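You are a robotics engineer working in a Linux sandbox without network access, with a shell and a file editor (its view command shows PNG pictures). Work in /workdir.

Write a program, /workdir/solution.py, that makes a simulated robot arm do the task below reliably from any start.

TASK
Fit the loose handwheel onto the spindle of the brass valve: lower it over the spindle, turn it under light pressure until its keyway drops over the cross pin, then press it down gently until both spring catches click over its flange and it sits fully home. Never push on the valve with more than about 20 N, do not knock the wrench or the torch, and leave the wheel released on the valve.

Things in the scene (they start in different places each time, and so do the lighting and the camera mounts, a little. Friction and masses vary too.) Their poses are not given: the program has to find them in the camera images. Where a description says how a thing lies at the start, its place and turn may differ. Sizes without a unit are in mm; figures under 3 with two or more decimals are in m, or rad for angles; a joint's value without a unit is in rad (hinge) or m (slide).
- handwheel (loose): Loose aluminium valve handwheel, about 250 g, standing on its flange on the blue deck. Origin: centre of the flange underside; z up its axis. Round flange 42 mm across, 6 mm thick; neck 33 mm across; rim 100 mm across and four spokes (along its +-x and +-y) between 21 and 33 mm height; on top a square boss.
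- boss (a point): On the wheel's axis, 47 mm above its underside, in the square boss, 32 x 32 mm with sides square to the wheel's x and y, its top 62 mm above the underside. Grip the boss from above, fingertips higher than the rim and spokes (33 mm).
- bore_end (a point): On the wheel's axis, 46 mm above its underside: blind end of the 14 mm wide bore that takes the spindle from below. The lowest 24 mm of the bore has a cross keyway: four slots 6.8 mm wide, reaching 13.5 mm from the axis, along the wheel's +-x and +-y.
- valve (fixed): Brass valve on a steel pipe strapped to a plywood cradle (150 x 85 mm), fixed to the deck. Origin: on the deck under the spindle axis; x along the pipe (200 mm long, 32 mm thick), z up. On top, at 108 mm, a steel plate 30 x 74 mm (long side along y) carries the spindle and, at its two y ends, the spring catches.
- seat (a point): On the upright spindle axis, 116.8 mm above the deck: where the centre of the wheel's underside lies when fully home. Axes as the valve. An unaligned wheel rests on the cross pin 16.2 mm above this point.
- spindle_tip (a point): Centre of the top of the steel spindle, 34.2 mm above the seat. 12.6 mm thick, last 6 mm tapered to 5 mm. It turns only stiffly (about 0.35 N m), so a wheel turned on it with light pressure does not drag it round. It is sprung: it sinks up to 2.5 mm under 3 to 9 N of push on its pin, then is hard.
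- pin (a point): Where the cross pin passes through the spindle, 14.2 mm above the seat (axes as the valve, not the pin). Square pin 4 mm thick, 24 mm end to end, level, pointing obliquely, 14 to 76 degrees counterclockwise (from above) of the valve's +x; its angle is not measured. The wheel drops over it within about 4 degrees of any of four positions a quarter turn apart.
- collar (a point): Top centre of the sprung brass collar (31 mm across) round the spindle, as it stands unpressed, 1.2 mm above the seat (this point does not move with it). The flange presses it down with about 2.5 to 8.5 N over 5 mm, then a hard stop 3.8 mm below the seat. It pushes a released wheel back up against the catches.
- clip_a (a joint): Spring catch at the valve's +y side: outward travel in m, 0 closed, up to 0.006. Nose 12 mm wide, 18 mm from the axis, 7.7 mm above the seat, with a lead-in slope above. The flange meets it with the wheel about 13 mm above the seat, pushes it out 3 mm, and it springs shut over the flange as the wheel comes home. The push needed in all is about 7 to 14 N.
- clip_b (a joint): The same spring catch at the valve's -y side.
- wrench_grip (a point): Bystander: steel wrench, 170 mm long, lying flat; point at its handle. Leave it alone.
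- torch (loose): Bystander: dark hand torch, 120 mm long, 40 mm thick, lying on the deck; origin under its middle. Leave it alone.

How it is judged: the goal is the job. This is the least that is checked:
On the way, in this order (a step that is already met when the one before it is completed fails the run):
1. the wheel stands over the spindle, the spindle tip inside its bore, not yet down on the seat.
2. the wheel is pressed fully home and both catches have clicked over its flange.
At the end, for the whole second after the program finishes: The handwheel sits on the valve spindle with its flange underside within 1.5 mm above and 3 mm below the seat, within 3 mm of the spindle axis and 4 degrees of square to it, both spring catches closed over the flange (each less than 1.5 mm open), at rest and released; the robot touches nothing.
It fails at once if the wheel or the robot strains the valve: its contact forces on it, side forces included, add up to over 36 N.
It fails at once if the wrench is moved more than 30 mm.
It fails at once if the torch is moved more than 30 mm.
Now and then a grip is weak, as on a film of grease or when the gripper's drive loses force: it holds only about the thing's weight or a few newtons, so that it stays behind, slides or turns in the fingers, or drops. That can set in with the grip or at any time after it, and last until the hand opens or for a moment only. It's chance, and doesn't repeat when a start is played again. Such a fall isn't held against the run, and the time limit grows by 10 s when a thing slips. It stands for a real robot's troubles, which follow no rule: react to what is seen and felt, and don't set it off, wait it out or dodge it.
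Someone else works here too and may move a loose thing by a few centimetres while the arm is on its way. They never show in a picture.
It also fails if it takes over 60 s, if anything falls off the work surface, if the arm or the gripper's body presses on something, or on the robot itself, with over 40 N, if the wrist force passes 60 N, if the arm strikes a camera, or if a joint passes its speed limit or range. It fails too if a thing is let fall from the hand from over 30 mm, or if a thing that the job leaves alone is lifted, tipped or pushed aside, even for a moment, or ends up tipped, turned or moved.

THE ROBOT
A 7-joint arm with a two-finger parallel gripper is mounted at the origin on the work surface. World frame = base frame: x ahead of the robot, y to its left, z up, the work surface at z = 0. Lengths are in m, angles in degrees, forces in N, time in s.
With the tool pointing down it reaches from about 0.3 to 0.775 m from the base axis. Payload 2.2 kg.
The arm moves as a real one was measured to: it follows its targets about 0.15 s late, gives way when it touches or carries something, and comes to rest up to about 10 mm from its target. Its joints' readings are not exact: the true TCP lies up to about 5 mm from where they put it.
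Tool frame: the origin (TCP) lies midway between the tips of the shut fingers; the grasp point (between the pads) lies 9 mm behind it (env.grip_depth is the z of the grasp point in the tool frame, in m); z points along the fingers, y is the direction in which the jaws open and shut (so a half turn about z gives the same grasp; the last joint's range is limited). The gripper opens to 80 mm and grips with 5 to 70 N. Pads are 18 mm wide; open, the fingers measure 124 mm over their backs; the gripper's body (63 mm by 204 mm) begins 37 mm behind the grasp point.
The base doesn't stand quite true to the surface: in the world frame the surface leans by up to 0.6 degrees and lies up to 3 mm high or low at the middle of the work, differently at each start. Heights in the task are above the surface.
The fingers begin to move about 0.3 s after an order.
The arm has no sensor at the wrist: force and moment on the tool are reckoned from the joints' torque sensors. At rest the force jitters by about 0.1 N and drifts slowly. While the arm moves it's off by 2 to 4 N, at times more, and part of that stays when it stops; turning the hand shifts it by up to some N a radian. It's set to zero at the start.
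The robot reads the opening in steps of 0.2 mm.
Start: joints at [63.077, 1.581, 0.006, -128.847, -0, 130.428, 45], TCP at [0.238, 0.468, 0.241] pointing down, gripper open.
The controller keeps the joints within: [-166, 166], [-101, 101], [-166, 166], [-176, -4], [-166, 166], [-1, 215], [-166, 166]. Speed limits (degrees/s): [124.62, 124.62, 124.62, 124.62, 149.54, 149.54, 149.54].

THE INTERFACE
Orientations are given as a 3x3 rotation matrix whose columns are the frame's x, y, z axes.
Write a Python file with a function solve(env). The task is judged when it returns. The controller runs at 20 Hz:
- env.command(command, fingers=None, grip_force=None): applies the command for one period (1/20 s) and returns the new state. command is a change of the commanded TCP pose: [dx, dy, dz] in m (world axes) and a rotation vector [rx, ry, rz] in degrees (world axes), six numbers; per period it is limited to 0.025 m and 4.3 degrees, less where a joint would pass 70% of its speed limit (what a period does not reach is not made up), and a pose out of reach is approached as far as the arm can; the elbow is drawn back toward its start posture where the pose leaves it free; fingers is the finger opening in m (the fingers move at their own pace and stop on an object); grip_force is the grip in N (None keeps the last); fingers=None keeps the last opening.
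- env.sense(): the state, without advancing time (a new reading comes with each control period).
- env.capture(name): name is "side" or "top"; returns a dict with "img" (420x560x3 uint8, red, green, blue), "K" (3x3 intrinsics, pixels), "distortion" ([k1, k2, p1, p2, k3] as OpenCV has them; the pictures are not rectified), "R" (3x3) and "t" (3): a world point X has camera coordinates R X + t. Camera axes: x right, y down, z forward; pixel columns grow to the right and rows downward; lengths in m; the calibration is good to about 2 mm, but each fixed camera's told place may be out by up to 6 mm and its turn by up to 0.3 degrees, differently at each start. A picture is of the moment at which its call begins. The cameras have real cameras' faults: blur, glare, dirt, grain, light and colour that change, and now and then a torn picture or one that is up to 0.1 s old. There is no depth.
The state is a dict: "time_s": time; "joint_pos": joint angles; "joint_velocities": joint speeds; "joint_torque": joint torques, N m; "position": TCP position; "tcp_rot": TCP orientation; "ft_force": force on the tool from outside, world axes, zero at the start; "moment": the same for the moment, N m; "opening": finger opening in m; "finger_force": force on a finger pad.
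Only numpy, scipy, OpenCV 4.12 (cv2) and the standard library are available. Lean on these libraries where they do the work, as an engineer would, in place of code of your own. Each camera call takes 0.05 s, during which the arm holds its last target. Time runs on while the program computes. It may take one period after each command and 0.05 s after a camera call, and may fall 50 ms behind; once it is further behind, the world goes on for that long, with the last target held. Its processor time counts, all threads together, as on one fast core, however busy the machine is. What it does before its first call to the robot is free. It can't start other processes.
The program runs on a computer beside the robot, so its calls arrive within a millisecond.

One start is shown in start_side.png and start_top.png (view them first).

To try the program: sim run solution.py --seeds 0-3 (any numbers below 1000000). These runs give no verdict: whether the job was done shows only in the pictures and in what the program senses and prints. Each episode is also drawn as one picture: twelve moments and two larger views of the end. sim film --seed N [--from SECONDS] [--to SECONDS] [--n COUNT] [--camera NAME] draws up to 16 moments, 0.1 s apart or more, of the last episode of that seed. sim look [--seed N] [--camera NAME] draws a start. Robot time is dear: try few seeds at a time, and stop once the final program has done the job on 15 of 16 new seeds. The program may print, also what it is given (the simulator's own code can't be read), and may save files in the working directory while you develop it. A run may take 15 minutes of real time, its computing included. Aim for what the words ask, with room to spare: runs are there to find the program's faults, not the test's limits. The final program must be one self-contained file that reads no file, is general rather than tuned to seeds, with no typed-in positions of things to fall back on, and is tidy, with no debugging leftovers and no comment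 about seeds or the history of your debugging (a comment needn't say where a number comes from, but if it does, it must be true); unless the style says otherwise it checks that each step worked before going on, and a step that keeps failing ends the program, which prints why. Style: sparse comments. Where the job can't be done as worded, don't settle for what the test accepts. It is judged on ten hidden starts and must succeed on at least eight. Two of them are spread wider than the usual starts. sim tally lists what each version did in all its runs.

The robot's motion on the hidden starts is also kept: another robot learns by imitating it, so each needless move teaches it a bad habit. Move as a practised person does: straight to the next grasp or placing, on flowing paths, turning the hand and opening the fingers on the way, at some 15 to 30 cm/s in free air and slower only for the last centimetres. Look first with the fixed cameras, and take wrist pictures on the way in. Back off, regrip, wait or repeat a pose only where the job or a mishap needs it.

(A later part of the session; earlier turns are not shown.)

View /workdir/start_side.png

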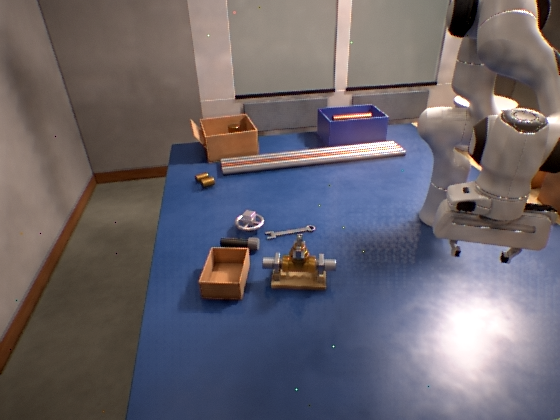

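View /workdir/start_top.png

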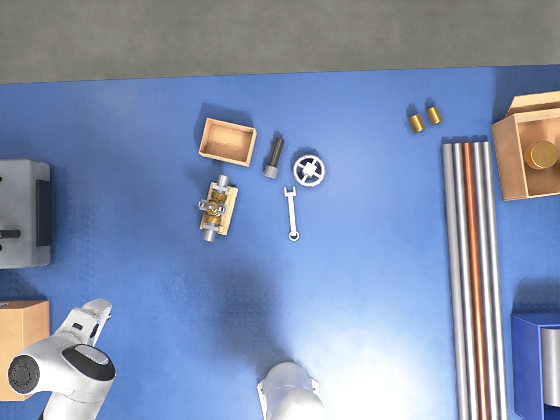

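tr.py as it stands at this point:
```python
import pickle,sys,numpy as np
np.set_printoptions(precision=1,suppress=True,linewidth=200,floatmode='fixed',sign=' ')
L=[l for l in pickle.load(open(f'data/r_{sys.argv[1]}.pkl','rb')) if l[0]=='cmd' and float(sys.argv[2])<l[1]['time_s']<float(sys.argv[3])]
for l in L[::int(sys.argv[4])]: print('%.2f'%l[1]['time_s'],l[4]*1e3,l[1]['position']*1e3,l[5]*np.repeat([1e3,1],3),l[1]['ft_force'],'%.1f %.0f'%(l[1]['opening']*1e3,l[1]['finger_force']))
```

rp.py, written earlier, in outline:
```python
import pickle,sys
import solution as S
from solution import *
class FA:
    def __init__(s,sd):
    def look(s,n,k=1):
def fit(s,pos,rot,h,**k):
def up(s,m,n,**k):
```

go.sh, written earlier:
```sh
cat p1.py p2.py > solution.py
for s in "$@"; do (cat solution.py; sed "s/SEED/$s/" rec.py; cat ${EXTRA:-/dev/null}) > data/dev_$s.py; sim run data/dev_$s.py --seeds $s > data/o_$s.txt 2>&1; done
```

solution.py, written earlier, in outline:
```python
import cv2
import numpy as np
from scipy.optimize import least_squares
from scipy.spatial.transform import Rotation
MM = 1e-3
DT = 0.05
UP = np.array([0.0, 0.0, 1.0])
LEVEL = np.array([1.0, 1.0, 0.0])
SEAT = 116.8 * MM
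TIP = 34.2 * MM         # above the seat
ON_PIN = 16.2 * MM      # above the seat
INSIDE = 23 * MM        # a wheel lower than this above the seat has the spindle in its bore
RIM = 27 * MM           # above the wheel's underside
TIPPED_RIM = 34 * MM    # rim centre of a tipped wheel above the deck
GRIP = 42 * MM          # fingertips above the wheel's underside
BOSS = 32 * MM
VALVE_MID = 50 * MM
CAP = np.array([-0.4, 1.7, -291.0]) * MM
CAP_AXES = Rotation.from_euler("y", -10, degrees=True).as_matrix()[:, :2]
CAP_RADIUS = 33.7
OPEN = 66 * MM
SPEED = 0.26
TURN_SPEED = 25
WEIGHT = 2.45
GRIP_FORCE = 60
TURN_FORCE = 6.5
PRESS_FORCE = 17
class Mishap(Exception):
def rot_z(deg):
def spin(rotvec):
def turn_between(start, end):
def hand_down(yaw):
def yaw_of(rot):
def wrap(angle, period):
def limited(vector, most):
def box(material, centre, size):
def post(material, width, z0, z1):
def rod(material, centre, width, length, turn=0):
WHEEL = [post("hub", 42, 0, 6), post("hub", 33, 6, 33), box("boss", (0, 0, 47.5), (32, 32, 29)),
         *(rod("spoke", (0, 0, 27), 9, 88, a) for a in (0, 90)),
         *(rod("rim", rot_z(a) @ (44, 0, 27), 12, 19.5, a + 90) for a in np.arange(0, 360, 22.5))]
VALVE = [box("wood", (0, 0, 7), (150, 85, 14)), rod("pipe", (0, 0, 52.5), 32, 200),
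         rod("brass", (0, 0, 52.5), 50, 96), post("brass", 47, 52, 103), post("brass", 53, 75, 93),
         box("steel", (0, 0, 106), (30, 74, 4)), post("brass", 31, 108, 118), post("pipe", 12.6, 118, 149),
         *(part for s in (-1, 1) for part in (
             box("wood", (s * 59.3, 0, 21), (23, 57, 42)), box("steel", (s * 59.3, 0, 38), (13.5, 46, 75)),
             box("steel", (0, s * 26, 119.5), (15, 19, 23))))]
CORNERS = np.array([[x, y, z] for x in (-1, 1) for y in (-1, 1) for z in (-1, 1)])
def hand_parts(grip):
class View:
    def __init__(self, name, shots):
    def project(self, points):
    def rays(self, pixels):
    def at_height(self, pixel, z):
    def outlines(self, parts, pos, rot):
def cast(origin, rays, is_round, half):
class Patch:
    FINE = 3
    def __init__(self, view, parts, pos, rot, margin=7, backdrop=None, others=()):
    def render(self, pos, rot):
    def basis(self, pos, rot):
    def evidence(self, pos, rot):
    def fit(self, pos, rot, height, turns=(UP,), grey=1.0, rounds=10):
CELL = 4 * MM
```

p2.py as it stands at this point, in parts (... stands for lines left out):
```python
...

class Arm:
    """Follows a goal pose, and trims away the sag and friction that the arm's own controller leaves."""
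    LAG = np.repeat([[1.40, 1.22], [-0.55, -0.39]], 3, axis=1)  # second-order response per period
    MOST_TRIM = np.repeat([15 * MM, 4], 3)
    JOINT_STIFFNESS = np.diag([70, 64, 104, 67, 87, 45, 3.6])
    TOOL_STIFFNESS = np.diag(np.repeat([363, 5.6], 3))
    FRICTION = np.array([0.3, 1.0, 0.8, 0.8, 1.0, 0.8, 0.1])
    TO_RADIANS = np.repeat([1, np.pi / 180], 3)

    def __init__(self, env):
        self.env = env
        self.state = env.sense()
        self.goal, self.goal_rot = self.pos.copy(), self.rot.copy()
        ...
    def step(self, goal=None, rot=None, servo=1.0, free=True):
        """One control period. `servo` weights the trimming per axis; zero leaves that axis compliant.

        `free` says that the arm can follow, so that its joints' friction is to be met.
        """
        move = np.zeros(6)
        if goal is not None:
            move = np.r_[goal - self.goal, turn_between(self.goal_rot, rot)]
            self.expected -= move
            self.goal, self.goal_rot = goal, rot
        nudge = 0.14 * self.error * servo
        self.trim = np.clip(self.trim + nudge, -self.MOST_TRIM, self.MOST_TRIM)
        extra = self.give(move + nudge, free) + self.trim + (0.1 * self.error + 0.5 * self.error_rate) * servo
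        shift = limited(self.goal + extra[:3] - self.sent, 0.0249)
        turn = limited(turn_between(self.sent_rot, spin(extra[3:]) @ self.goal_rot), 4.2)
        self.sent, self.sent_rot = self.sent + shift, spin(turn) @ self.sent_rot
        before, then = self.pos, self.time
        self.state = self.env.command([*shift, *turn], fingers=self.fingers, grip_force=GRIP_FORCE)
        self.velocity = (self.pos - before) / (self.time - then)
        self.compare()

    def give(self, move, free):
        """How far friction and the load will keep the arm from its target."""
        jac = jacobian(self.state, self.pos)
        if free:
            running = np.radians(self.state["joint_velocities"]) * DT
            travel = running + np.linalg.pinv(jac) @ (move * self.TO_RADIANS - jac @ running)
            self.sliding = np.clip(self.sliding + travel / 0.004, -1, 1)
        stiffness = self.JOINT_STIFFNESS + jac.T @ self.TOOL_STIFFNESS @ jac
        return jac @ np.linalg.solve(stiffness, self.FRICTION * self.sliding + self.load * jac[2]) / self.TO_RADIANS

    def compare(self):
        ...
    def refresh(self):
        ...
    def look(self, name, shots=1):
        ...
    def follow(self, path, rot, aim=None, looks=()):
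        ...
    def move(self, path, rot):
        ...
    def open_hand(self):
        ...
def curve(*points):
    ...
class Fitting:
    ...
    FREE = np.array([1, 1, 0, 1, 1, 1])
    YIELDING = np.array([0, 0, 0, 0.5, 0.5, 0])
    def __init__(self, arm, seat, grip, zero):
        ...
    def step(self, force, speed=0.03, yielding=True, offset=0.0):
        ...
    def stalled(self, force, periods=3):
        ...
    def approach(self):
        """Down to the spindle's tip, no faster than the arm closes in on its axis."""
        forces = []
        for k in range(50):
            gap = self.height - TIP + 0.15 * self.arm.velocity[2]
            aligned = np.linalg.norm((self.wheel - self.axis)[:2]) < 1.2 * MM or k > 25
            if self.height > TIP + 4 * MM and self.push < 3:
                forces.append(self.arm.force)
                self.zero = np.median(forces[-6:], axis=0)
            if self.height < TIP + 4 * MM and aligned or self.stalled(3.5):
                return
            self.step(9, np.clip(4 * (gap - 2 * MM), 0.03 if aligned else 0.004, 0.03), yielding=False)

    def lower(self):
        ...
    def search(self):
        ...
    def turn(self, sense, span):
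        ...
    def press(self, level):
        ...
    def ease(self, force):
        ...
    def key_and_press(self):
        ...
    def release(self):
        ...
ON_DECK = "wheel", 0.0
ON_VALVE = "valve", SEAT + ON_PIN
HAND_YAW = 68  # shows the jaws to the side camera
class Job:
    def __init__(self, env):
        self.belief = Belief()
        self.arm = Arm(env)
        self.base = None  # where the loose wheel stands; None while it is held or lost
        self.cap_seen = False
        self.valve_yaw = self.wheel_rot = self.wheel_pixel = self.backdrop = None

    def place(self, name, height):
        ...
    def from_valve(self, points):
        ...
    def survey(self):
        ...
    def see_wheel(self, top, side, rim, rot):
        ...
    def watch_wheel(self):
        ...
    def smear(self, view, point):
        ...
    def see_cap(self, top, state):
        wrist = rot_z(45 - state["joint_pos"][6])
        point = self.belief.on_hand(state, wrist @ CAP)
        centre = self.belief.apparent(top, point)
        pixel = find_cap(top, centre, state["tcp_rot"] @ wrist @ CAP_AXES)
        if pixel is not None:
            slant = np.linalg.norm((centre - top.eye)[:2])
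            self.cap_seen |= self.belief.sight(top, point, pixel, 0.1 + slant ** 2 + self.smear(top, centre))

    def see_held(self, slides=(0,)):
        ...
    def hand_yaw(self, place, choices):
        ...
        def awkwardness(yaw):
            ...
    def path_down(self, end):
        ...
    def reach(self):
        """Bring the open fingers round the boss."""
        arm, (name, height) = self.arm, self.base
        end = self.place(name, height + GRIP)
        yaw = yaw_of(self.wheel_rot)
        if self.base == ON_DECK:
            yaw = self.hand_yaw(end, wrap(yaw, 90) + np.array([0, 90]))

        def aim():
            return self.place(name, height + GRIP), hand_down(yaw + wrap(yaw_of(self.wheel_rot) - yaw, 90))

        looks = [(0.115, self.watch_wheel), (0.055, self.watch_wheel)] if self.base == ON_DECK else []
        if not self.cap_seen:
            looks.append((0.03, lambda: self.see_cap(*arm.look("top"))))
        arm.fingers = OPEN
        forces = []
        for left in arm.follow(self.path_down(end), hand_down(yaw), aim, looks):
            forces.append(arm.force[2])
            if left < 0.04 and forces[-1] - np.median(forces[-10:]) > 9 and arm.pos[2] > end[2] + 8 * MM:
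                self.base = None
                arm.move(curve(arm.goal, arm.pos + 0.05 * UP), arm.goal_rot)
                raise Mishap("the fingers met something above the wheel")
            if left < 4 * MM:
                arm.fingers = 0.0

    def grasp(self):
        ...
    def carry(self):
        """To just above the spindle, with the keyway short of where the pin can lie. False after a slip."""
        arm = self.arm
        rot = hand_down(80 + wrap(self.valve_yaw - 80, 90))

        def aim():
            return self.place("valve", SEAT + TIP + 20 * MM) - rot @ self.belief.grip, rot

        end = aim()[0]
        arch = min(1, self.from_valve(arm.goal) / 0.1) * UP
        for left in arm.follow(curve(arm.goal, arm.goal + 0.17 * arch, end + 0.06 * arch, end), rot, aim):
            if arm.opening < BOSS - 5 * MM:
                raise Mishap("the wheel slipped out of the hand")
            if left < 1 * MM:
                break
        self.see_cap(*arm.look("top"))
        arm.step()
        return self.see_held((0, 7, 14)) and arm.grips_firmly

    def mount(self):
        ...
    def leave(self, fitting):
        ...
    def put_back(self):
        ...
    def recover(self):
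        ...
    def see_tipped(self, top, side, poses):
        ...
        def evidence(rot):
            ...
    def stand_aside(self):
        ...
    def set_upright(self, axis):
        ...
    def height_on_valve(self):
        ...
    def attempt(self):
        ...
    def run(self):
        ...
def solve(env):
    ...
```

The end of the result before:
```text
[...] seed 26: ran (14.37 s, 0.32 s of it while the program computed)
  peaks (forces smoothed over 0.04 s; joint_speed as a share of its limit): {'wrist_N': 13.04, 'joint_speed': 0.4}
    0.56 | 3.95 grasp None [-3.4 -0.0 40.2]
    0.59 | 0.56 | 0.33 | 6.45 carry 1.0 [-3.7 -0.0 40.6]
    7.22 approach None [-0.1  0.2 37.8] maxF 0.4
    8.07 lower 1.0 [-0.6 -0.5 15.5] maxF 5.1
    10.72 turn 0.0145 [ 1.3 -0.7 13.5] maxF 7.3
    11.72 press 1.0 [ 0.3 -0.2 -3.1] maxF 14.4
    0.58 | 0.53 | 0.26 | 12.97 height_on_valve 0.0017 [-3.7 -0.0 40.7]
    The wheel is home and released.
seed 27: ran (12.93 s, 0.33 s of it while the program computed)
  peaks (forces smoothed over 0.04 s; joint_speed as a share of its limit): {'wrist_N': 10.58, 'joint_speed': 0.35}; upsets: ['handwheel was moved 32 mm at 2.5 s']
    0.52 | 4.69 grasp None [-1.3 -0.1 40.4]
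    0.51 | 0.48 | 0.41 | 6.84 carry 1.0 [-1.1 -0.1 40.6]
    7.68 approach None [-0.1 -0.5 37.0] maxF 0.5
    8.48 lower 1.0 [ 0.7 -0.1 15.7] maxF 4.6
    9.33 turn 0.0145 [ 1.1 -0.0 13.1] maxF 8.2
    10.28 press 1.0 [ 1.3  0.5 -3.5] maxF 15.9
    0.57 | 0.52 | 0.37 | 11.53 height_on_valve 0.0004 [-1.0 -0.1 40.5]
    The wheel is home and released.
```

```bash
cd /workdir; python3 tr.py 11 16.6 19.4 2; python3 tr.py 25 2.4 4.1 2; head -30 data/f_25.txt | awk 'NR%2'; cat > t7.py <<'E'
import pickle,sys
from solution import *
T=[];st=None
for l in pickle.load(open('data/r_11.pkl','rb')):
    if l[0]!='cap': st=l[1]
    elif l[2]=='side' and st['time_s']>13: T.append((st['time_s'],l[1]['img'][135:235,260:360,::-1]))
T=list(dict(T).values())[:8];T+=[T[0]*0]*(8-len(T))
cv2.imwrite('pics/z.png',cv2.resize(np.vstack([np.hstack(T[:4]),np.hstack(T[4:8])]),None,fx=4,fy=4,interpolation=cv2.INTER_CUBIC))
E
python3 t7.py
```

View /workdir/pics/z.png

```text
16.61 [ 434.7 -107.4   47.9] [ 439.5 -106.4   54.6] [-3.4 -1.0 -1.2  0.4  0.2 -0.1] [-0.4  0.0 -0.2] 66.1 0
16.71 [ 434.7 -107.4   45.4] [ 439.6 -106.8   49.9] [-5.2 -1.0 -1.8  0.3  0.2 -0.1] [-1.5 -0.2  1.0] 66.1 0
16.81 [ 434.7 -107.4   43.6] [ 438.6 -107.8   46.7] [-4.3 -0.1 -1.4  0.2  0.1 -0.1] [-1.9 -0.3 -0.1] 66.1 0
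16.91 [ 434.7 -107.4   42.5] [ 437.9 -108.2   44.6] [-3.5  0.7 -0.9  0.1  0.1 -0.0] [-1.8  0.2  0.4] 66.1 0
17.01 [ 434.7 -107.4   42.4] [ 437.4 -107.8   43.1] [-2.9  0.6 -0.6 -0.0  0.1 -0.0] [-1.3  0.2  0.2] 66.1 0
17.11 [ 434.7 -107.4   42.4] [ 436.3 -107.4   42.1] [-2.2  0.2 -0.0 -0.0  0.0 -0.0] [-1.7 -0.1  0.2] 59.8 0
17.21 [ 434.7 -107.4   42.4] [ 435.5 -107.2   41.6] [-1.1 -0.2  0.4 -0.0  0.0 -0.0] [-1.7 -0.9  0.1] 50.3 0
17.36 [ 434.7 -107.4   42.4] [ 435.5 -107.3   41.6] [-0.7 -0.2  0.7 -0.0  0.1 -0.0] [-1.8 -1.0 -0.2] 35.4 0
17.46 [ 434.7 -107.4   42.4] [ 435.6 -107.4   41.6] [-0.9  0.0  0.7  0.0  0.1 -0.0] [-1.7 -1.4 -0.2] 31.7 60
17.61 [ 434.7 -107.5   48.5] [ 435.6 -107.4   41.7] [-0.9  0.0  0.8 -0.0  0.1  0.0] [-1.0 -1.0 -0.5] 31.7 60
17.71 [ 434.5 -107.9   61.5] [ 436.5 -107.7   43.0] [-1.1  0.1  1.8 -0.0  0.2  0.0] [-1.7 -0.8 -4.1] 31.7 60
17.81 [ 433.9 -109.4   81.5] [ 439.7 -108.5   49.7] [-3.3  0.6  3.9  0.0  0.6  0.3] [-0.6 -0.6 -4.5] 31.7 60
17.91 [ 432.8 -112.3  103.8] [ 442.5 -109.4   64.4] [-6.7  0.7  5.5  0.0  1.0  0.7] [-1.6  0.4 -3.5] 31.7 60
18.01 [ 431.0 -116.6  125.9] [ 443.9 -112.3   87.7] [-9.0  1.0  4.2 -0.1  1.0  0.7] [ 0.6 -1.3 -4.0] 31.7 60
18.11 [ 428.6 -122.4  147.5] [ 442.2 -116.1  115.0] [-9.8  1.7  0.1 -0.3  0.9  0.8] [  0.8  -2.1 -16.6] 31.7 60
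18.21 [ 425.7 -129.7  168.6] [ 431.5 -121.4  131.3] [-5.6  1.7 -0.2 -0.5  0.2  0.7] [  3.7  -7.5 -27.1] 31.7 60
18.31 [ 422.0 -138.8  188.9] [ 424.5 -126.2  142.4] [ 1.3  2.3  9.7 -0.5 -0.6  0.5] [  0.9   2.4 -23.3] 31.7 60
18.41 [ 417.4 -150.0  207.9] [ 426.2 -127.7  166.0] [ 1.1 -2.0  9.7 -0.8 -1.1  0.2] [ 1.0  2.0 -3.4] 31.7 60
18.51 [ 412.8 -161.3  221.3] [ 425.8 -141.9  202.7] [-5.5 -5.0  4.7 -0.3  0.2 -0.2] [ 2.2  0.5 -0.4] 31.7 60
18.61 [ 408.9 -170.9  227.4] [ 414.5 -159.6  231.0] [-2.7  1.5 -9.5  0.1  1.0 -0.1] [-0.7 -2.3  1.1] 31.7 60
18.71 [ 406.1 -177.8  225.7] [ 403.7 -170.8  242.7] [ 2.5  3.0 -9.2  0.1  1.0  0.1] [-0.3 -0.9 -0.0] 31.7 60
18.81 [ 405.1 -180.2  221.1] [ 399.0 -175.5  240.9] [ 4.5  2.0 -8.7  0.1  0.8  0.0] [-0.2  0.5 -0.2] 31.7 60
18.91 [ 404.8 -180.8  217.7] [ 395.7 -176.2  231.6] [ 7.1 -0.9 -6.9 -0.1 -0.0 -0.2] [ 0.3  0.4 -1.1] 31.7 60
19.01 [ 404.7 -181.0  215.3] [ 396.3 -176.7  222.2] [ 8.6 -4.3 -2.6 -0.3 -0.7 -0.3] [-0.5  0.3 -1.3] 31.7 60
19.11 [ 404.7 -181.1  213.8] [ 398.5 -177.9  216.0] [ 6.9 -4.7  0.7 -0.2 -0.9 -0.4] [-0.5 -0.6 -2.0] 31.7 60
19.38 [ 404.7 -181.3  212.6] [ 402.8 -181.4  215.1] [ 3.0 -1.4 -0.2  0.1 -0.6 -0.4] [ 0.8  0.0 -2.0] 31.7 60
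2.49 [ 474.5   58.0  111.0] [ 458.8   80.1  145.0] [ 3.6 -1.1 -4.4 -0.2  0.3 -0.4] [-1.4 -0.2  1.5] 66.1 0
2.59 [ 479.6   49.1   89.7] [ 467.6   64.3  125.3] [ 3.1  0.5 -2.5  0.0  0.1 -0.4] [-1.0 -1.3  3.0] 66.1 0
2.74 [ 482.8   43.7   66.5] [ 477.2   51.6   91.9] [ 2.8 -1.3 -2.5  0.3 -0.0 -0.5] [ 0.1 -1.8  0.9] 66.1 0
2.84 [ 483.4   42.7   57.8] [ 480.9   48.3   71.0] [ 2.4 -3.7  1.4  0.6 -0.3 -0.7] [-1.8  0.2  0.5] 66.1 0
2.94 [ 483.6   42.2   52.0] [ 483.8   46.5   56.3] [ 1.1 -4.9  4.5  0.8 -0.4 -0.8] [-1.3  0.4  0.5] 66.1 0
3.04 [ 483.7   42.1   48.1] [ 486.1   44.9   48.5] [-1.0 -4.3  5.3  0.7 -0.3 -0.7] [-0.9 -0.4  1.2] 66.1 0
3.14 [ 483.8   42.0   45.5] [ 487.1   43.6   45.8] [-2.7 -2.8  3.9  0.5 -0.2 -0.6] [-0.4 -0.1  1.9] 66.1 0
3.24 [ 483.8   42.0   43.8] [ 487.4   42.8   45.1] [-3.3 -1.4  1.5  0.2 -0.1 -0.4] [-0.7 -0.3  2.1] 66.1 0
3.34 [ 483.8   42.0   42.7] [ 486.9   42.7   44.4] [-3.5 -0.8 -0.1 -0.1 -0.1 -0.2] [-0.8 -0.2  2.1] 66.1 0
3.44 [ 483.8   42.0   42.6] [ 485.3   42.8   43.1] [-2.4 -0.7 -0.4 -0.2 -0.1 -0.2] [-1.1  0.4  1.7] 66.1 0
3.54 [ 483.8   42.0   42.6] [ 484.3   42.9   42.2] [-0.9 -0.8  0.1 -0.3 -0.1 -0.2] [-1.5  0.6  1.4] 59.8 0
3.64 [ 483.8   42.0   42.6] [ 484.5   42.8   42.0] [-0.6 -0.9  0.3 -0.3  0.0 -0.1] [-1.1  0.5  1.3] 50.3 0
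3.79 [ 483.8   42.0   42.6] [ 484.8   42.6   41.8] [-0.9 -0.7  0.6 -0.5  0.1  0.1] [-0.5  0.8  1.3] 35.4 0
3.89 [ 483.8   42.0   42.6] [ 485.1   42.6   41.8] [-1.3 -0.7  0.7 -0.5  0.2  0.2] [-3.1  0.5  5.7] 32.1 60
4.04 [ 483.8   41.8   48.6] [ 485.2   42.6   42.0] [-1.4 -0.7  0.7 -0.5  0.2  0.2] [-2.8  0.8  0.7] 32.1 60
6.52 approach [  0.9   0.9  55.0] [ 0.2 -0.3 -0.2] 85.1 -0.3 [-0.8  0.5] 0.07 32.1 60
6.62 approach [  1.3   1.2  54.7] [ 0.4 -0.3  0.1] 85.2 -0.3 [-0.7  0.5] 0.06 32.1 60
6.72 approach [  0.8   1.3  52.8] [-0.3 -0.4 -0.2] 85.1 -0.3 [-0.6  0.5] 0.05 32.1 60
6.82 approach [-0.4  1.4 49.5] [-0.6  0.1  0.6] 85.1 -0.2 [-0.4  0.5] 0.08 32.1 60
6.92 approach [-0.9  1.4 45.9] [-0.2 -0.3  0.3] 85.0 -0.2 [-0.3  0.4] 0.05 32.1 60
7.02 approach [-0.6  1.3 42.8] [-0.0  0.4 -0.2] 85.0 -0.2 [-0.1  0.3] 0.10 32.1 60
7.12 approach [-0.0  1.3 40.5] [ 0.1  0.4  0.5] 85.1 -0.2 [ 0.0  0.2] 0.11 32.1 60
7.22 approach [  0.6   1.2  39.3] [ 0.6  0.3  0.8] 85.0 -0.1 [ 0.1  0.2] 0.12 32.1 60
7.32 approach [  0.9   1.2  38.9] [ 0.5  0.3  0.9] 84.9 -0.1 [ 0.2  0.2] 0.14 32.1 60
7.42 approach [  1.0   1.0  38.7] [ 0.1  0.1  0.4] 84.8 0.0 [ 0.3  0.3] 0.14 32.1 60
7.52 approach [  0.8   1.1  38.1] [-0.2  0.2 -0.2] 84.7 0.1 [ 0.3  0.3] 0.14 32.1 60
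7.62 approach [  0.7   1.0  37.2] [-0.2  0.0 -0.4] 84.7 0.1 [ 0.3  0.3] 0.13 32.1 60
7.72 lower [  0.5   0.8  36.5] [ 0.2  0.0 -0.4] 84.7 0.1 [ 0.2  0.3] 0.14 32.1 60
7.82 lower [  0.4   0.6  35.8] [ 0.5  0.3 -0.0] 84.7 0.1 [ 0.2  0.2] 0.16 32.1 60
7.92 lower [  0.1   0.5  33.8] [ 0.1 -0.3 -0.5] 84.8 0.1 [ 0.1  0.1] 0.11 32.1 60
```

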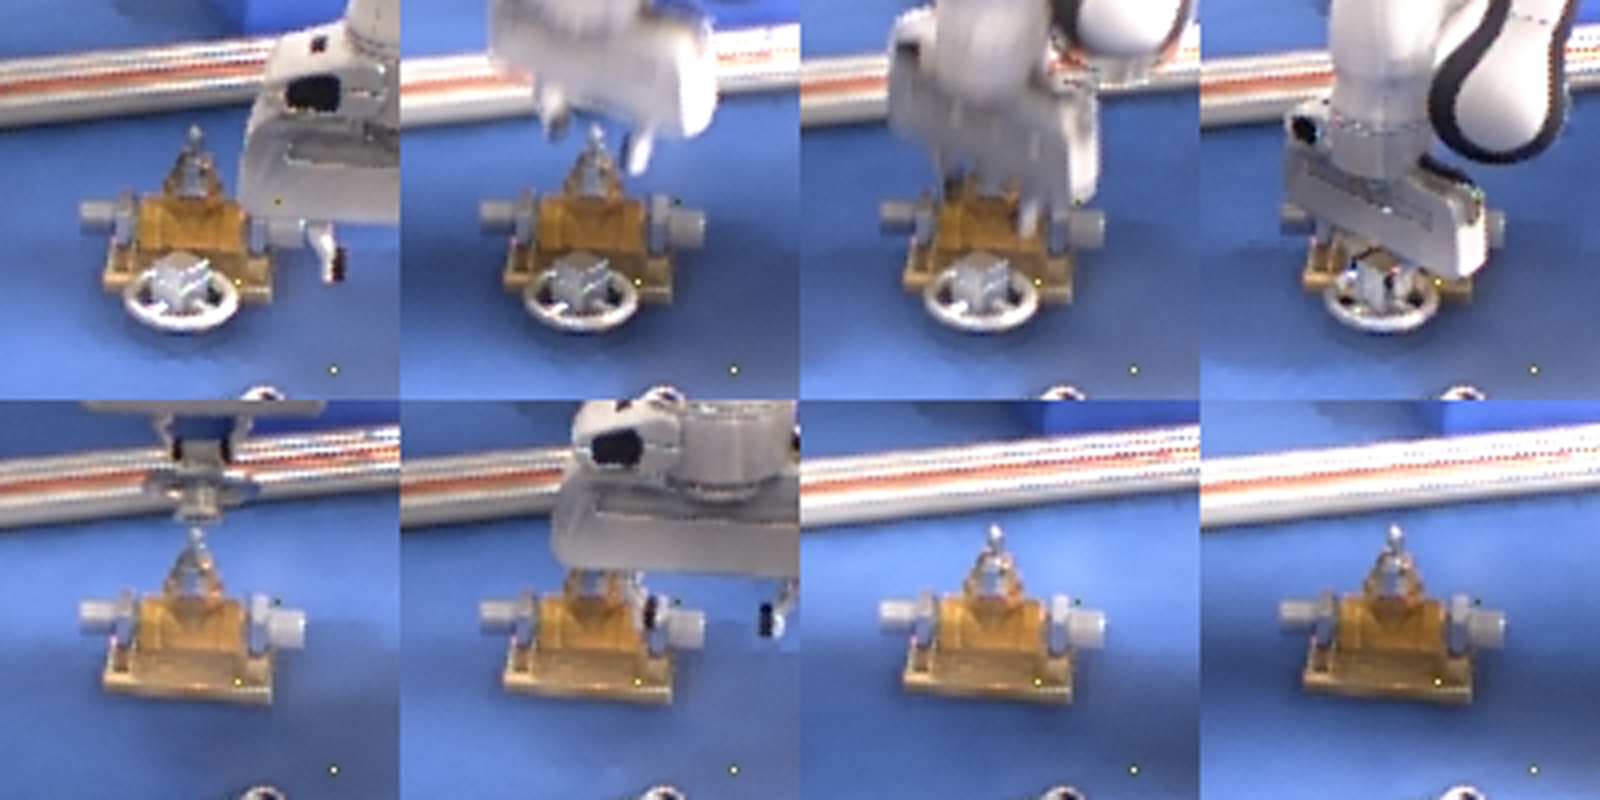

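```bash
cd /workdir; for s in $(seq 20 27) 17; do cp data/r_$s.pkl data/cal/; done; cat > t8.py <<'E'
import rp
from rp import *
Patch.fit=rp._f
def tilt(j,side,state,grip):
    b=j.belief; point=b.on_hand(state,-RIM*UP,held=True); rot=state['tcp_rot']*(1,-1,-1); ex=b.apparent(side,point); o=[]
    for sl,t in ((0,0),(7,0),(14,0),(0,-15),(0,15)):
        r0=rot@spin([0,t,0]); pad=ex+.024*rot[:,2]; pos=pad-(.051+sl*MM)*r0[:,2]
        p=Patch(side,WHEEL,pos,r0,backdrop=j.backdrop,others=hand_parts(grip+sl*MM*UP)); rim,r,_=p.fit(pos,r0,RIM,turns=(rot[:,1],),rounds=7)
        o.append('%.2f %5.1f %5.1f'%(p.evidence(rim-RIM*r[:,2],r),turn_between(rot,r)@rot[:,1],(rim-ex)@side.R[1]/-side.R[1,2]/MM))
    return ' | '.join(o)
for sd in [0,1,2,3,4,5,6,8,9,10,12,13,14,15,16,17,*range(20,28),11]:
    j,e=run(sd); c=j.arm.caps[j.arm.i-1]; print(sd,tilt(j,View('side',[c[0]]),c[2],j.belief.grip))
for l in pickle.load(open('data/r_11.pkl','rb')):
    if l[0]!='cap': st=l[1]
    elif l[2]=='side' and 19<st['time_s']<19.4: print('turned',tilt(j,View('side',[l[1]]),st,j.belief.grip))
E
OPENBLAS_NUM_THREADS=1 python3 t8.py
```

```text
0 0.48  -0.6   0.8 | 0.41  -4.9   2.6 | 0.32  -8.7   5.9 | 0.37 -18.1   4.7 | 0.31  14.6  -7.2
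1 0.38   5.9  -2.2 | 0.29 -10.5   7.7 | 0.19 -10.5  14.1 | 0.25 -29.7   3.7 | 0.35  11.4  -5.7
2 0.43  -4.2   0.5 | 0.31  -4.4   9.3 | 0.26  -7.1  16.8 | 0.27 -22.4   5.9 | 0.35  12.9  -2.1
3 0.54  -1.2   1.8 | 0.53  -1.7   2.7 | 0.46  -3.5   4.3 | 0.30 -13.1   2.7 | 0.54  -0.1   1.6
4 0.44  -4.8   2.6 | 0.41  -6.0   3.6 | 0.17 -10.7  14.3 | 0.30 -15.0   4.6 | 0.38   4.5  -3.5
5 0.48   2.8  -1.6 | 0.50  -5.7   2.9 | 0.24 -12.5  13.5 | 0.50  -7.9   4.5 | 0.42   7.1  -6.0
6 0.50   0.0  -0.7 | 0.45  -1.7   0.6 | 0.17 -14.8   8.6 | 0.34 -13.6   1.6 | 0.35  14.7  -7.6
8 0.36  -0.3   0.1 | 0.34  -0.5   2.4 | 0.13  -1.7  15.3 | 0.20 -20.7   4.6 | 0.20  12.5  -4.8
9 0.23 -10.5   2.5 | 0.20 -11.4   5.1 | 0.09  -9.1  14.4 | 0.19 -18.2   7.9 | 0.31   4.6  -4.2
10 0.44  -6.6   2.2 | 0.41  -7.0   3.9 | 0.18  -5.3  17.4 | 0.34 -18.0   5.9 | 0.25  12.9  -6.5
12 0.49  -4.7   1.7 | 0.48  -5.1   2.8 | 0.32  -4.0  15.3 | 0.51 -11.0   5.1 | 0.41   9.0  -7.0
13 0.47  -2.1   0.2 | 0.45  -5.5   2.4 | 0.19 -13.5  19.8 | 0.27 -18.5   4.0 | 0.43   2.3  -2.9
14 0.25  -6.0   1.1 | 0.20  -8.5   4.1 | 0.04  -7.6  16.4 | 0.14 -18.1   4.0 | 0.28   5.1  -3.5
15 0.30  -1.1   0.4 | 0.27  -6.8   3.5 | 0.24   2.1  12.4 | 0.06 -29.7  -2.0 | 0.21   9.1  -7.6
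16 0.41  -6.4   2.3 | 0.35  -9.8   4.5 | 0.20  -1.3  12.6 | 0.27 -16.6   4.9 | 0.36   8.7  -8.0
17 0.45  -4.8   0.9 | 0.44  -2.2   1.0 | 0.10  -8.4  17.2 | 0.42 -11.0   1.8 | 0.46   1.4  -0.5
20 0.54  -2.1   0.9 | 0.54  -2.1   1.0 | 0.15  -5.3  13.1 | 0.48  -6.1   3.2 | 0.53  -0.2  -0.3
21 0.54  -1.5   1.5 | 0.50  -2.8   1.8 | 0.33  -2.2  18.2 | 0.44 -17.3   5.5 | 0.35  15.2  -5.6
22 0.47  -5.8  -0.6 | 0.56  -2.2   0.2 | 0.13   1.4  15.6 | 0.29 -15.2   3.1 | 0.38  12.6  -7.4
23 0.54  -0.5   1.0 | 0.45  -3.7   2.7 | 0.29  -9.5   5.6 | 0.36 -12.1   3.9 | 0.35  10.9  -6.8
24 0.56  -2.9   1.9 | 0.55  -2.6   2.8 | 0.52  -4.0   4.2 | 0.51  -6.1   3.6 | 0.51   2.7  -0.0
25 0.42   0.5  -0.4 | 0.27  -0.5   8.4 | 0.23   3.1  13.7 | 0.31 -20.0   7.7 | 0.23  18.7  -6.9
26 0.57   1.9   0.0 | 0.56   0.5   2.9 | 0.30  -2.0  11.8 | 0.50 -11.9   5.2 | 0.37  13.8  -5.9
27 0.48  -3.7   2.2 | 0.40  -6.5   3.7 | 0.25 -13.9   7.6 | 0.32 -14.7   3.5 | 0.47   1.5  -1.1
11 0.53  -2.6   1.9 | 0.50  -5.2   2.9 | 0.20  -0.2  13.2 | 0.42 -13.2   7.4 | 0.36   8.1  -7.4
turned 0.34   3.2  -0.1 | 0.44  -1.0   8.8 | 0.52  -5.7  12.8 | 0.41 -12.9   1.9 | 0.30  15.0  -7.6
```

```bash
cd /workdir; python3 - <<'E'
s=open('p2.py').read()
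s=s.replace("[0.3, 1.0, 0.8, 0.8, 1.0, 0.8, 0.1]","[0.3, 1.3, 0.9, 1.1, 1.2, 1.2, 0.1]").replace("travel / 0.004","travel / 0.0028").replace("self.give(move + nudge, free)","self.give(move + nudge / 2, free)")
s=s.replace('''        end = aim()[0]
        arch = min(1, self.from_valve(arm.goal) / 0.1) * UP
        for left in arm.follow(curve(arm.goal, arm.goal + 0.17 * arch, end + 0.06 * arch, end), rot, aim):
''','''        start, end = arm.goal, aim()[0]
        away = (start - end) * LEVEL / self.from_valve(start) + 0.6 * UP
        for bend in np.arange(0, 0.2, 0.02):
            path = curve(start, start + 0.17 * UP + bend * away, end + 0.06 * UP, end)
            level_with_plate = (path[:, 2] > 0.1) & (path[:, 2] < 0.17)
            if (self.from_valve(path[level_with_plate]) > 0.105).all():
                break
        for left in arm.follow(path, rot, aim):
''')
s=s.replace('''        looks = [(0.115, self.watch_wheel), (0.055, self.watch_wheel)] if self.base == ON_DECK else []
        if not self.cap_seen:
            looks.append((0.03, lambda: self.see_cap(*arm.look("top"))))
''','').replace('''        yaw = yaw_of(self.wheel_rot)
''','''        yaw, looks = yaw_of(self.wheel_rot), []
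''').replace('''np.array([0, 90]))
''','''np.array([0, 90]))
            looks = [(0.115, self.watch_wheel), (0.055, self.watch_wheel),
                     (0.02, lambda: self.see_cap(*arm.look("top")))]
''').replace("self.cap_seen |= ","").replace("        self.cap_seen = False\n","").replace("< 1.2 * MM or k > 25","< 1.6 * MM or k > 25")
open('p2.py','w').write(s)
E
cat > q.py <<'E'
import pickle,sys,numpy as np
for sd in sys.argv[1:]:
    L=[l[1] for l in pickle.load(open(f'data/r_{sd}.pkl','rb')) if l[0]=='cmd']; P=np.array([s['position'] for s in L])*1e3; F=np.array([s['ft_force'] for s in L]); g=next(i for i,s in enumerate(L) if s['opening']<.033)
    h=P[g:g+22,2]-P[g,2]; d=np.linalg.norm(P[g:g+22,:2]-P[g,:2],axis=1)
    print(sd,'drift@10,20,40',np.interp([10,20,40],np.maximum.accumulate(h),d).round(1),'zmin %.1f'%P[:g+1,2].min(),'F before grip %.1f'%np.ptp(F[g-20:g-1,2]))
E
python3 q.py $(seq 20 27); (echo "T0=4.6"; cat drop.py) > data/x.py; EXTRA=data/x.py bash go.sh 11; bash go.sh $(seq 28 33); for s in 11 $(seq 28 33); do grep -v -E "printed|1 run|drawn" data/o_$s.txt; done; python3 q.py $(seq 28 33)
```

```text
20 drift@10,20,40 [ 5.5  7.9 10.6] zmin 41.0 F before grip 1.5
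21 drift@10,20,40 [ 4.6  7.  12. ] zmin 41.0 F before grip 2.7
22 drift@10,20,40 [3.9 5.6 9.7] zmin 40.9 F before grip 3.6
23 drift@10,20,40 [4.  5.9 7.7] zmin 42.0 F before grip 2.8
24 drift@10,20,40 [3.3 4.6 9.3] zmin 41.1 F before grip 1.4
25 drift@10,20,40 [ 5.   7.2 11.1] zmin 41.8 F before grip 2.1
26 drift@10,20,40 [4.5 6.5 9.1] zmin 40.9 F before grip 2.3
27 drift@10,20,40 [4.3 6.4 8.1] zmin 41.2 F before grip 0.9
seed 11: ran (24.8 s, 0.5 s of it while the program computed)
  peaks (forces smoothed over 0.04 s; joint_speed as a share of its limit): {'wrist_N': 10.54, 'joint_speed': 0.53}
    0.56 | 3.11 grasp None [-1.4 -0.0 40.3]
    Trying again: the wheel slipped out of the hand
    10.76 recover None [-1.3 -0.0 40.8]
    0.62 | 14.41 grasp None [-0.7 -0.0 41.5]
    0.34 | 0.50 | 0.48 | 16.36 carry 0.0 [-0.7 -0.0 47.5]
    16.96 approach None [-1.3  0.9 36.2] maxF 0.7
    17.96 lower 1.0 [-0.3 -1.0 12.5] maxF 4.7
    Trying again: the wheel slid in the fingers
    0.53 | 19.26 grasp None [  0.0   0.0  43.3]
    19.41 lower 1.0 [  0.2   0.1  16.1] maxF 3.7
    21.11 turn 0.0143 [-0.1  0.1 13.4] maxF 8.1
    22.11 press 1.0 [ 1.1  0.3 -3.6] maxF 16.9
    0.55 | 0.42 | 0.23 | 23.36 height_on_valve -0.0026 [  0.0   0.0  43.3]
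    The wheel is home and released.
seed 28: ran (12.57 s, 0.32 s of it while the program computed)
  peaks (forces smoothed over 0.04 s; joint_speed as a share of its limit): {'wrist_N': 13.01, 'joint_speed': 0.44}
    0.61 | 3.70 grasp None [-0.7  0.0 40.4]
    0.54 | 0.47 | 0.08 | 5.95 carry 1.0 [-0.1  0.0 39.6]
    6.97 approach None [-1.1  0.7 33.9] maxF 0.6
    7.88 lower 1.0 [-1.6 -1.6 16.5] maxF 5.0
    8.93 turn 0.0155 [-1.7 -1.6 14.6] maxF 7.0
    9.93 press 1.0 [-1.4 -1.9 -2.8] maxF 12.7
    0.68 | 0.66 | 0.56 | 11.18 height_on_valve 0.0019 [  0.4   0.1  39.2]
    The wheel is home and released.
seed 29: ran (13.85 s, 0.35 s of it while the program computed)
  peaks (forces smoothed over 0.04 s; joint_speed as a share of its limit): {'wrist_N': 13.86, 'joint_speed': 0.41}
    0.55 | 3.64 grasp None [-1.1 -0.0 40.0]
    0.50 | 0.46 | 0.12 | 6.19 carry 1.0 [-0.5 -0.0 39.3]
    6.96 approach None [-0.3  0.4 36.9] maxF 0.6
    7.76 lower 1.0 [ 0.5 -1.0 17.2] maxF 5.2
    10.16 turn 0.0162 [ 0.9 -0.2 15.2] maxF 8.1
    11.21 press 1.0 [ 0.5 -0.4 -1.6] maxF 15.2
    0.61 | 0.55 | 0.50 | 12.46 height_on_valve 0.0009 [-0.2  0.0 39.2]
    The wheel is home and released.
seed 30: ran (14.19 s, 0.29 s of it while the program computed)
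  peaks (forces smoothed over 0.04 s; joint_speed as a share of its limit): {'wrist_N': 13.61, 'joint_speed': 0.4}
    0.28 | 3.69 grasp None [-4.4 -0.1 40.6]
    0.36 | 0.15 | 0.11 | 7.04 carry 1.0 [-4.5 -0.1 39.8]
    7.81 approach None [-0.4  0.5 38.2] maxF 0.5
    8.81 lower 1.0 [-1.5 -2.8 15.4] maxF 5.6
    10.56 turn 0.015 [-1.6 -2.4 13.5] maxF 7.4
    11.56 press 1.0 [-1.5 -1.2 -3.8] maxF 13.2
    0.54 | 0.41 | 0.38 | 12.81 height_on_valve 0.0011 [-4.0  0.0 40.4]
    The wheel is home and released.
seed 31: ran (16.19 s, 0.39 s of it while the program computed)
  peaks (forces smoothed over 0.04 s; joint_speed as a share of its limit): {'wrist_N': 9.32, 'joint_speed': 0.34}; upsets: ['handwheel was moved 18 mm at 3.3 s']
    0.40 | 5.18 grasp None [-1.4 -0.0 42.1]
    0.58 | 0.56 | 0.09 | 8.18 carry 1.0 [-0.7 -0.1 41.4]
    9.03 approach None [ 0.2 -1.5 37.2] maxF 1.0
    9.93 lower 1.0 [ 0.3 -1.0 14.7] maxF 4.3
    12.47 turn 0.0142 [ 1.1 -1.4 12.9] maxF 8.7
    13.53 press 1.0 [-0.1 -1.7 -4.0] maxF 14.7
    0.61 | 0.59 | 0.44 | 14.78 height_on_valve 0.0014 [-0.1 -0.1 40.9]
    The wheel is home and released.
seed 32: ran (14.32 s, 0.32 s of it while the program computed)
  peaks (forces smoothed over 0.04 s; joint_speed as a share of its limit): {'wrist_N': 10.96, 'joint_speed': 0.59}
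    0.68 | 4.64 grasp None [-2.4 -0.0 41.9]
    0.63 | 0.60 | 0.54 | 7.19 carry 1.0 [-2.1 -0.1 42.3]
    7.97 approach None [-0.6 -0.0 37.3] maxF 0.7
    8.82 lower 1.0 [  0.7   0.3  15.6] maxF 6.1
    10.72 turn 0.0153 [ 0.5 -0.5 14.5] maxF 7.2
    11.67 press 1.0 [ 0.7 -0.6 -3.1] maxF 13.6
    0.59 | 0.45 | 0.41 | 12.92 height_on_valve 0.0003 [-2.3 -0.1 42.3]
    The wheel is home and released.
seed 33: ran (15.26 s, 0.36 s of it while the program computed)
  peaks (forces smoothed over 0.04 s; joint_speed as a share of its limit): {'wrist_N': 10.46, 'joint_speed': 0.46}; upsets: ['handwheel was moved 18 mm at 3.0 s']
    0.52 | 4.81 grasp None [-1.8 -0.0 43.7]
    0.46 | 0.43 | 0.42 | 7.76 carry 1.0 [-1.1 -0.1 44.2]
    8.54 approach None [-0.7 -0.4 37.2] maxF 1.1
    9.54 lower 1.0 [ 2.2 -1.0 14.6] maxF 4.7
    11.49 turn 0.014 [ 2.8 -2.2 12.3] maxF 8.5
    12.59 press 1.0 [ 1.9 -2.1 -3.6] maxF 12.1
    0.45 | 0.44 | 0.25 | 13.84 height_on_valve -0.0011 [-0.8 -0.1 43.7]
    The wheel is home and released.
28 drift@10,20,40 [ 4.2  6.3 10.4] zmin 40.3 F before grip 1.3
29 drift@10,20,40 [3.8 5.3 7.6] zmin 39.2 F before grip 2.5
30 drift@10,20,40 [2.5 2.9 8. ] zmin 41.3 F before grip 2.9
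31 drift@10,20,40 [2.4 3.6 9.4] zmin 41.0 F before grip 1.9
32 drift@10,20,40 [ 4.   6.8 11.8] zmin 39.7 F before grip 1.8
33 drift@10,20,40 [ 3.   5.6 12.3] zmin 38.0 F before grip 2.3
```

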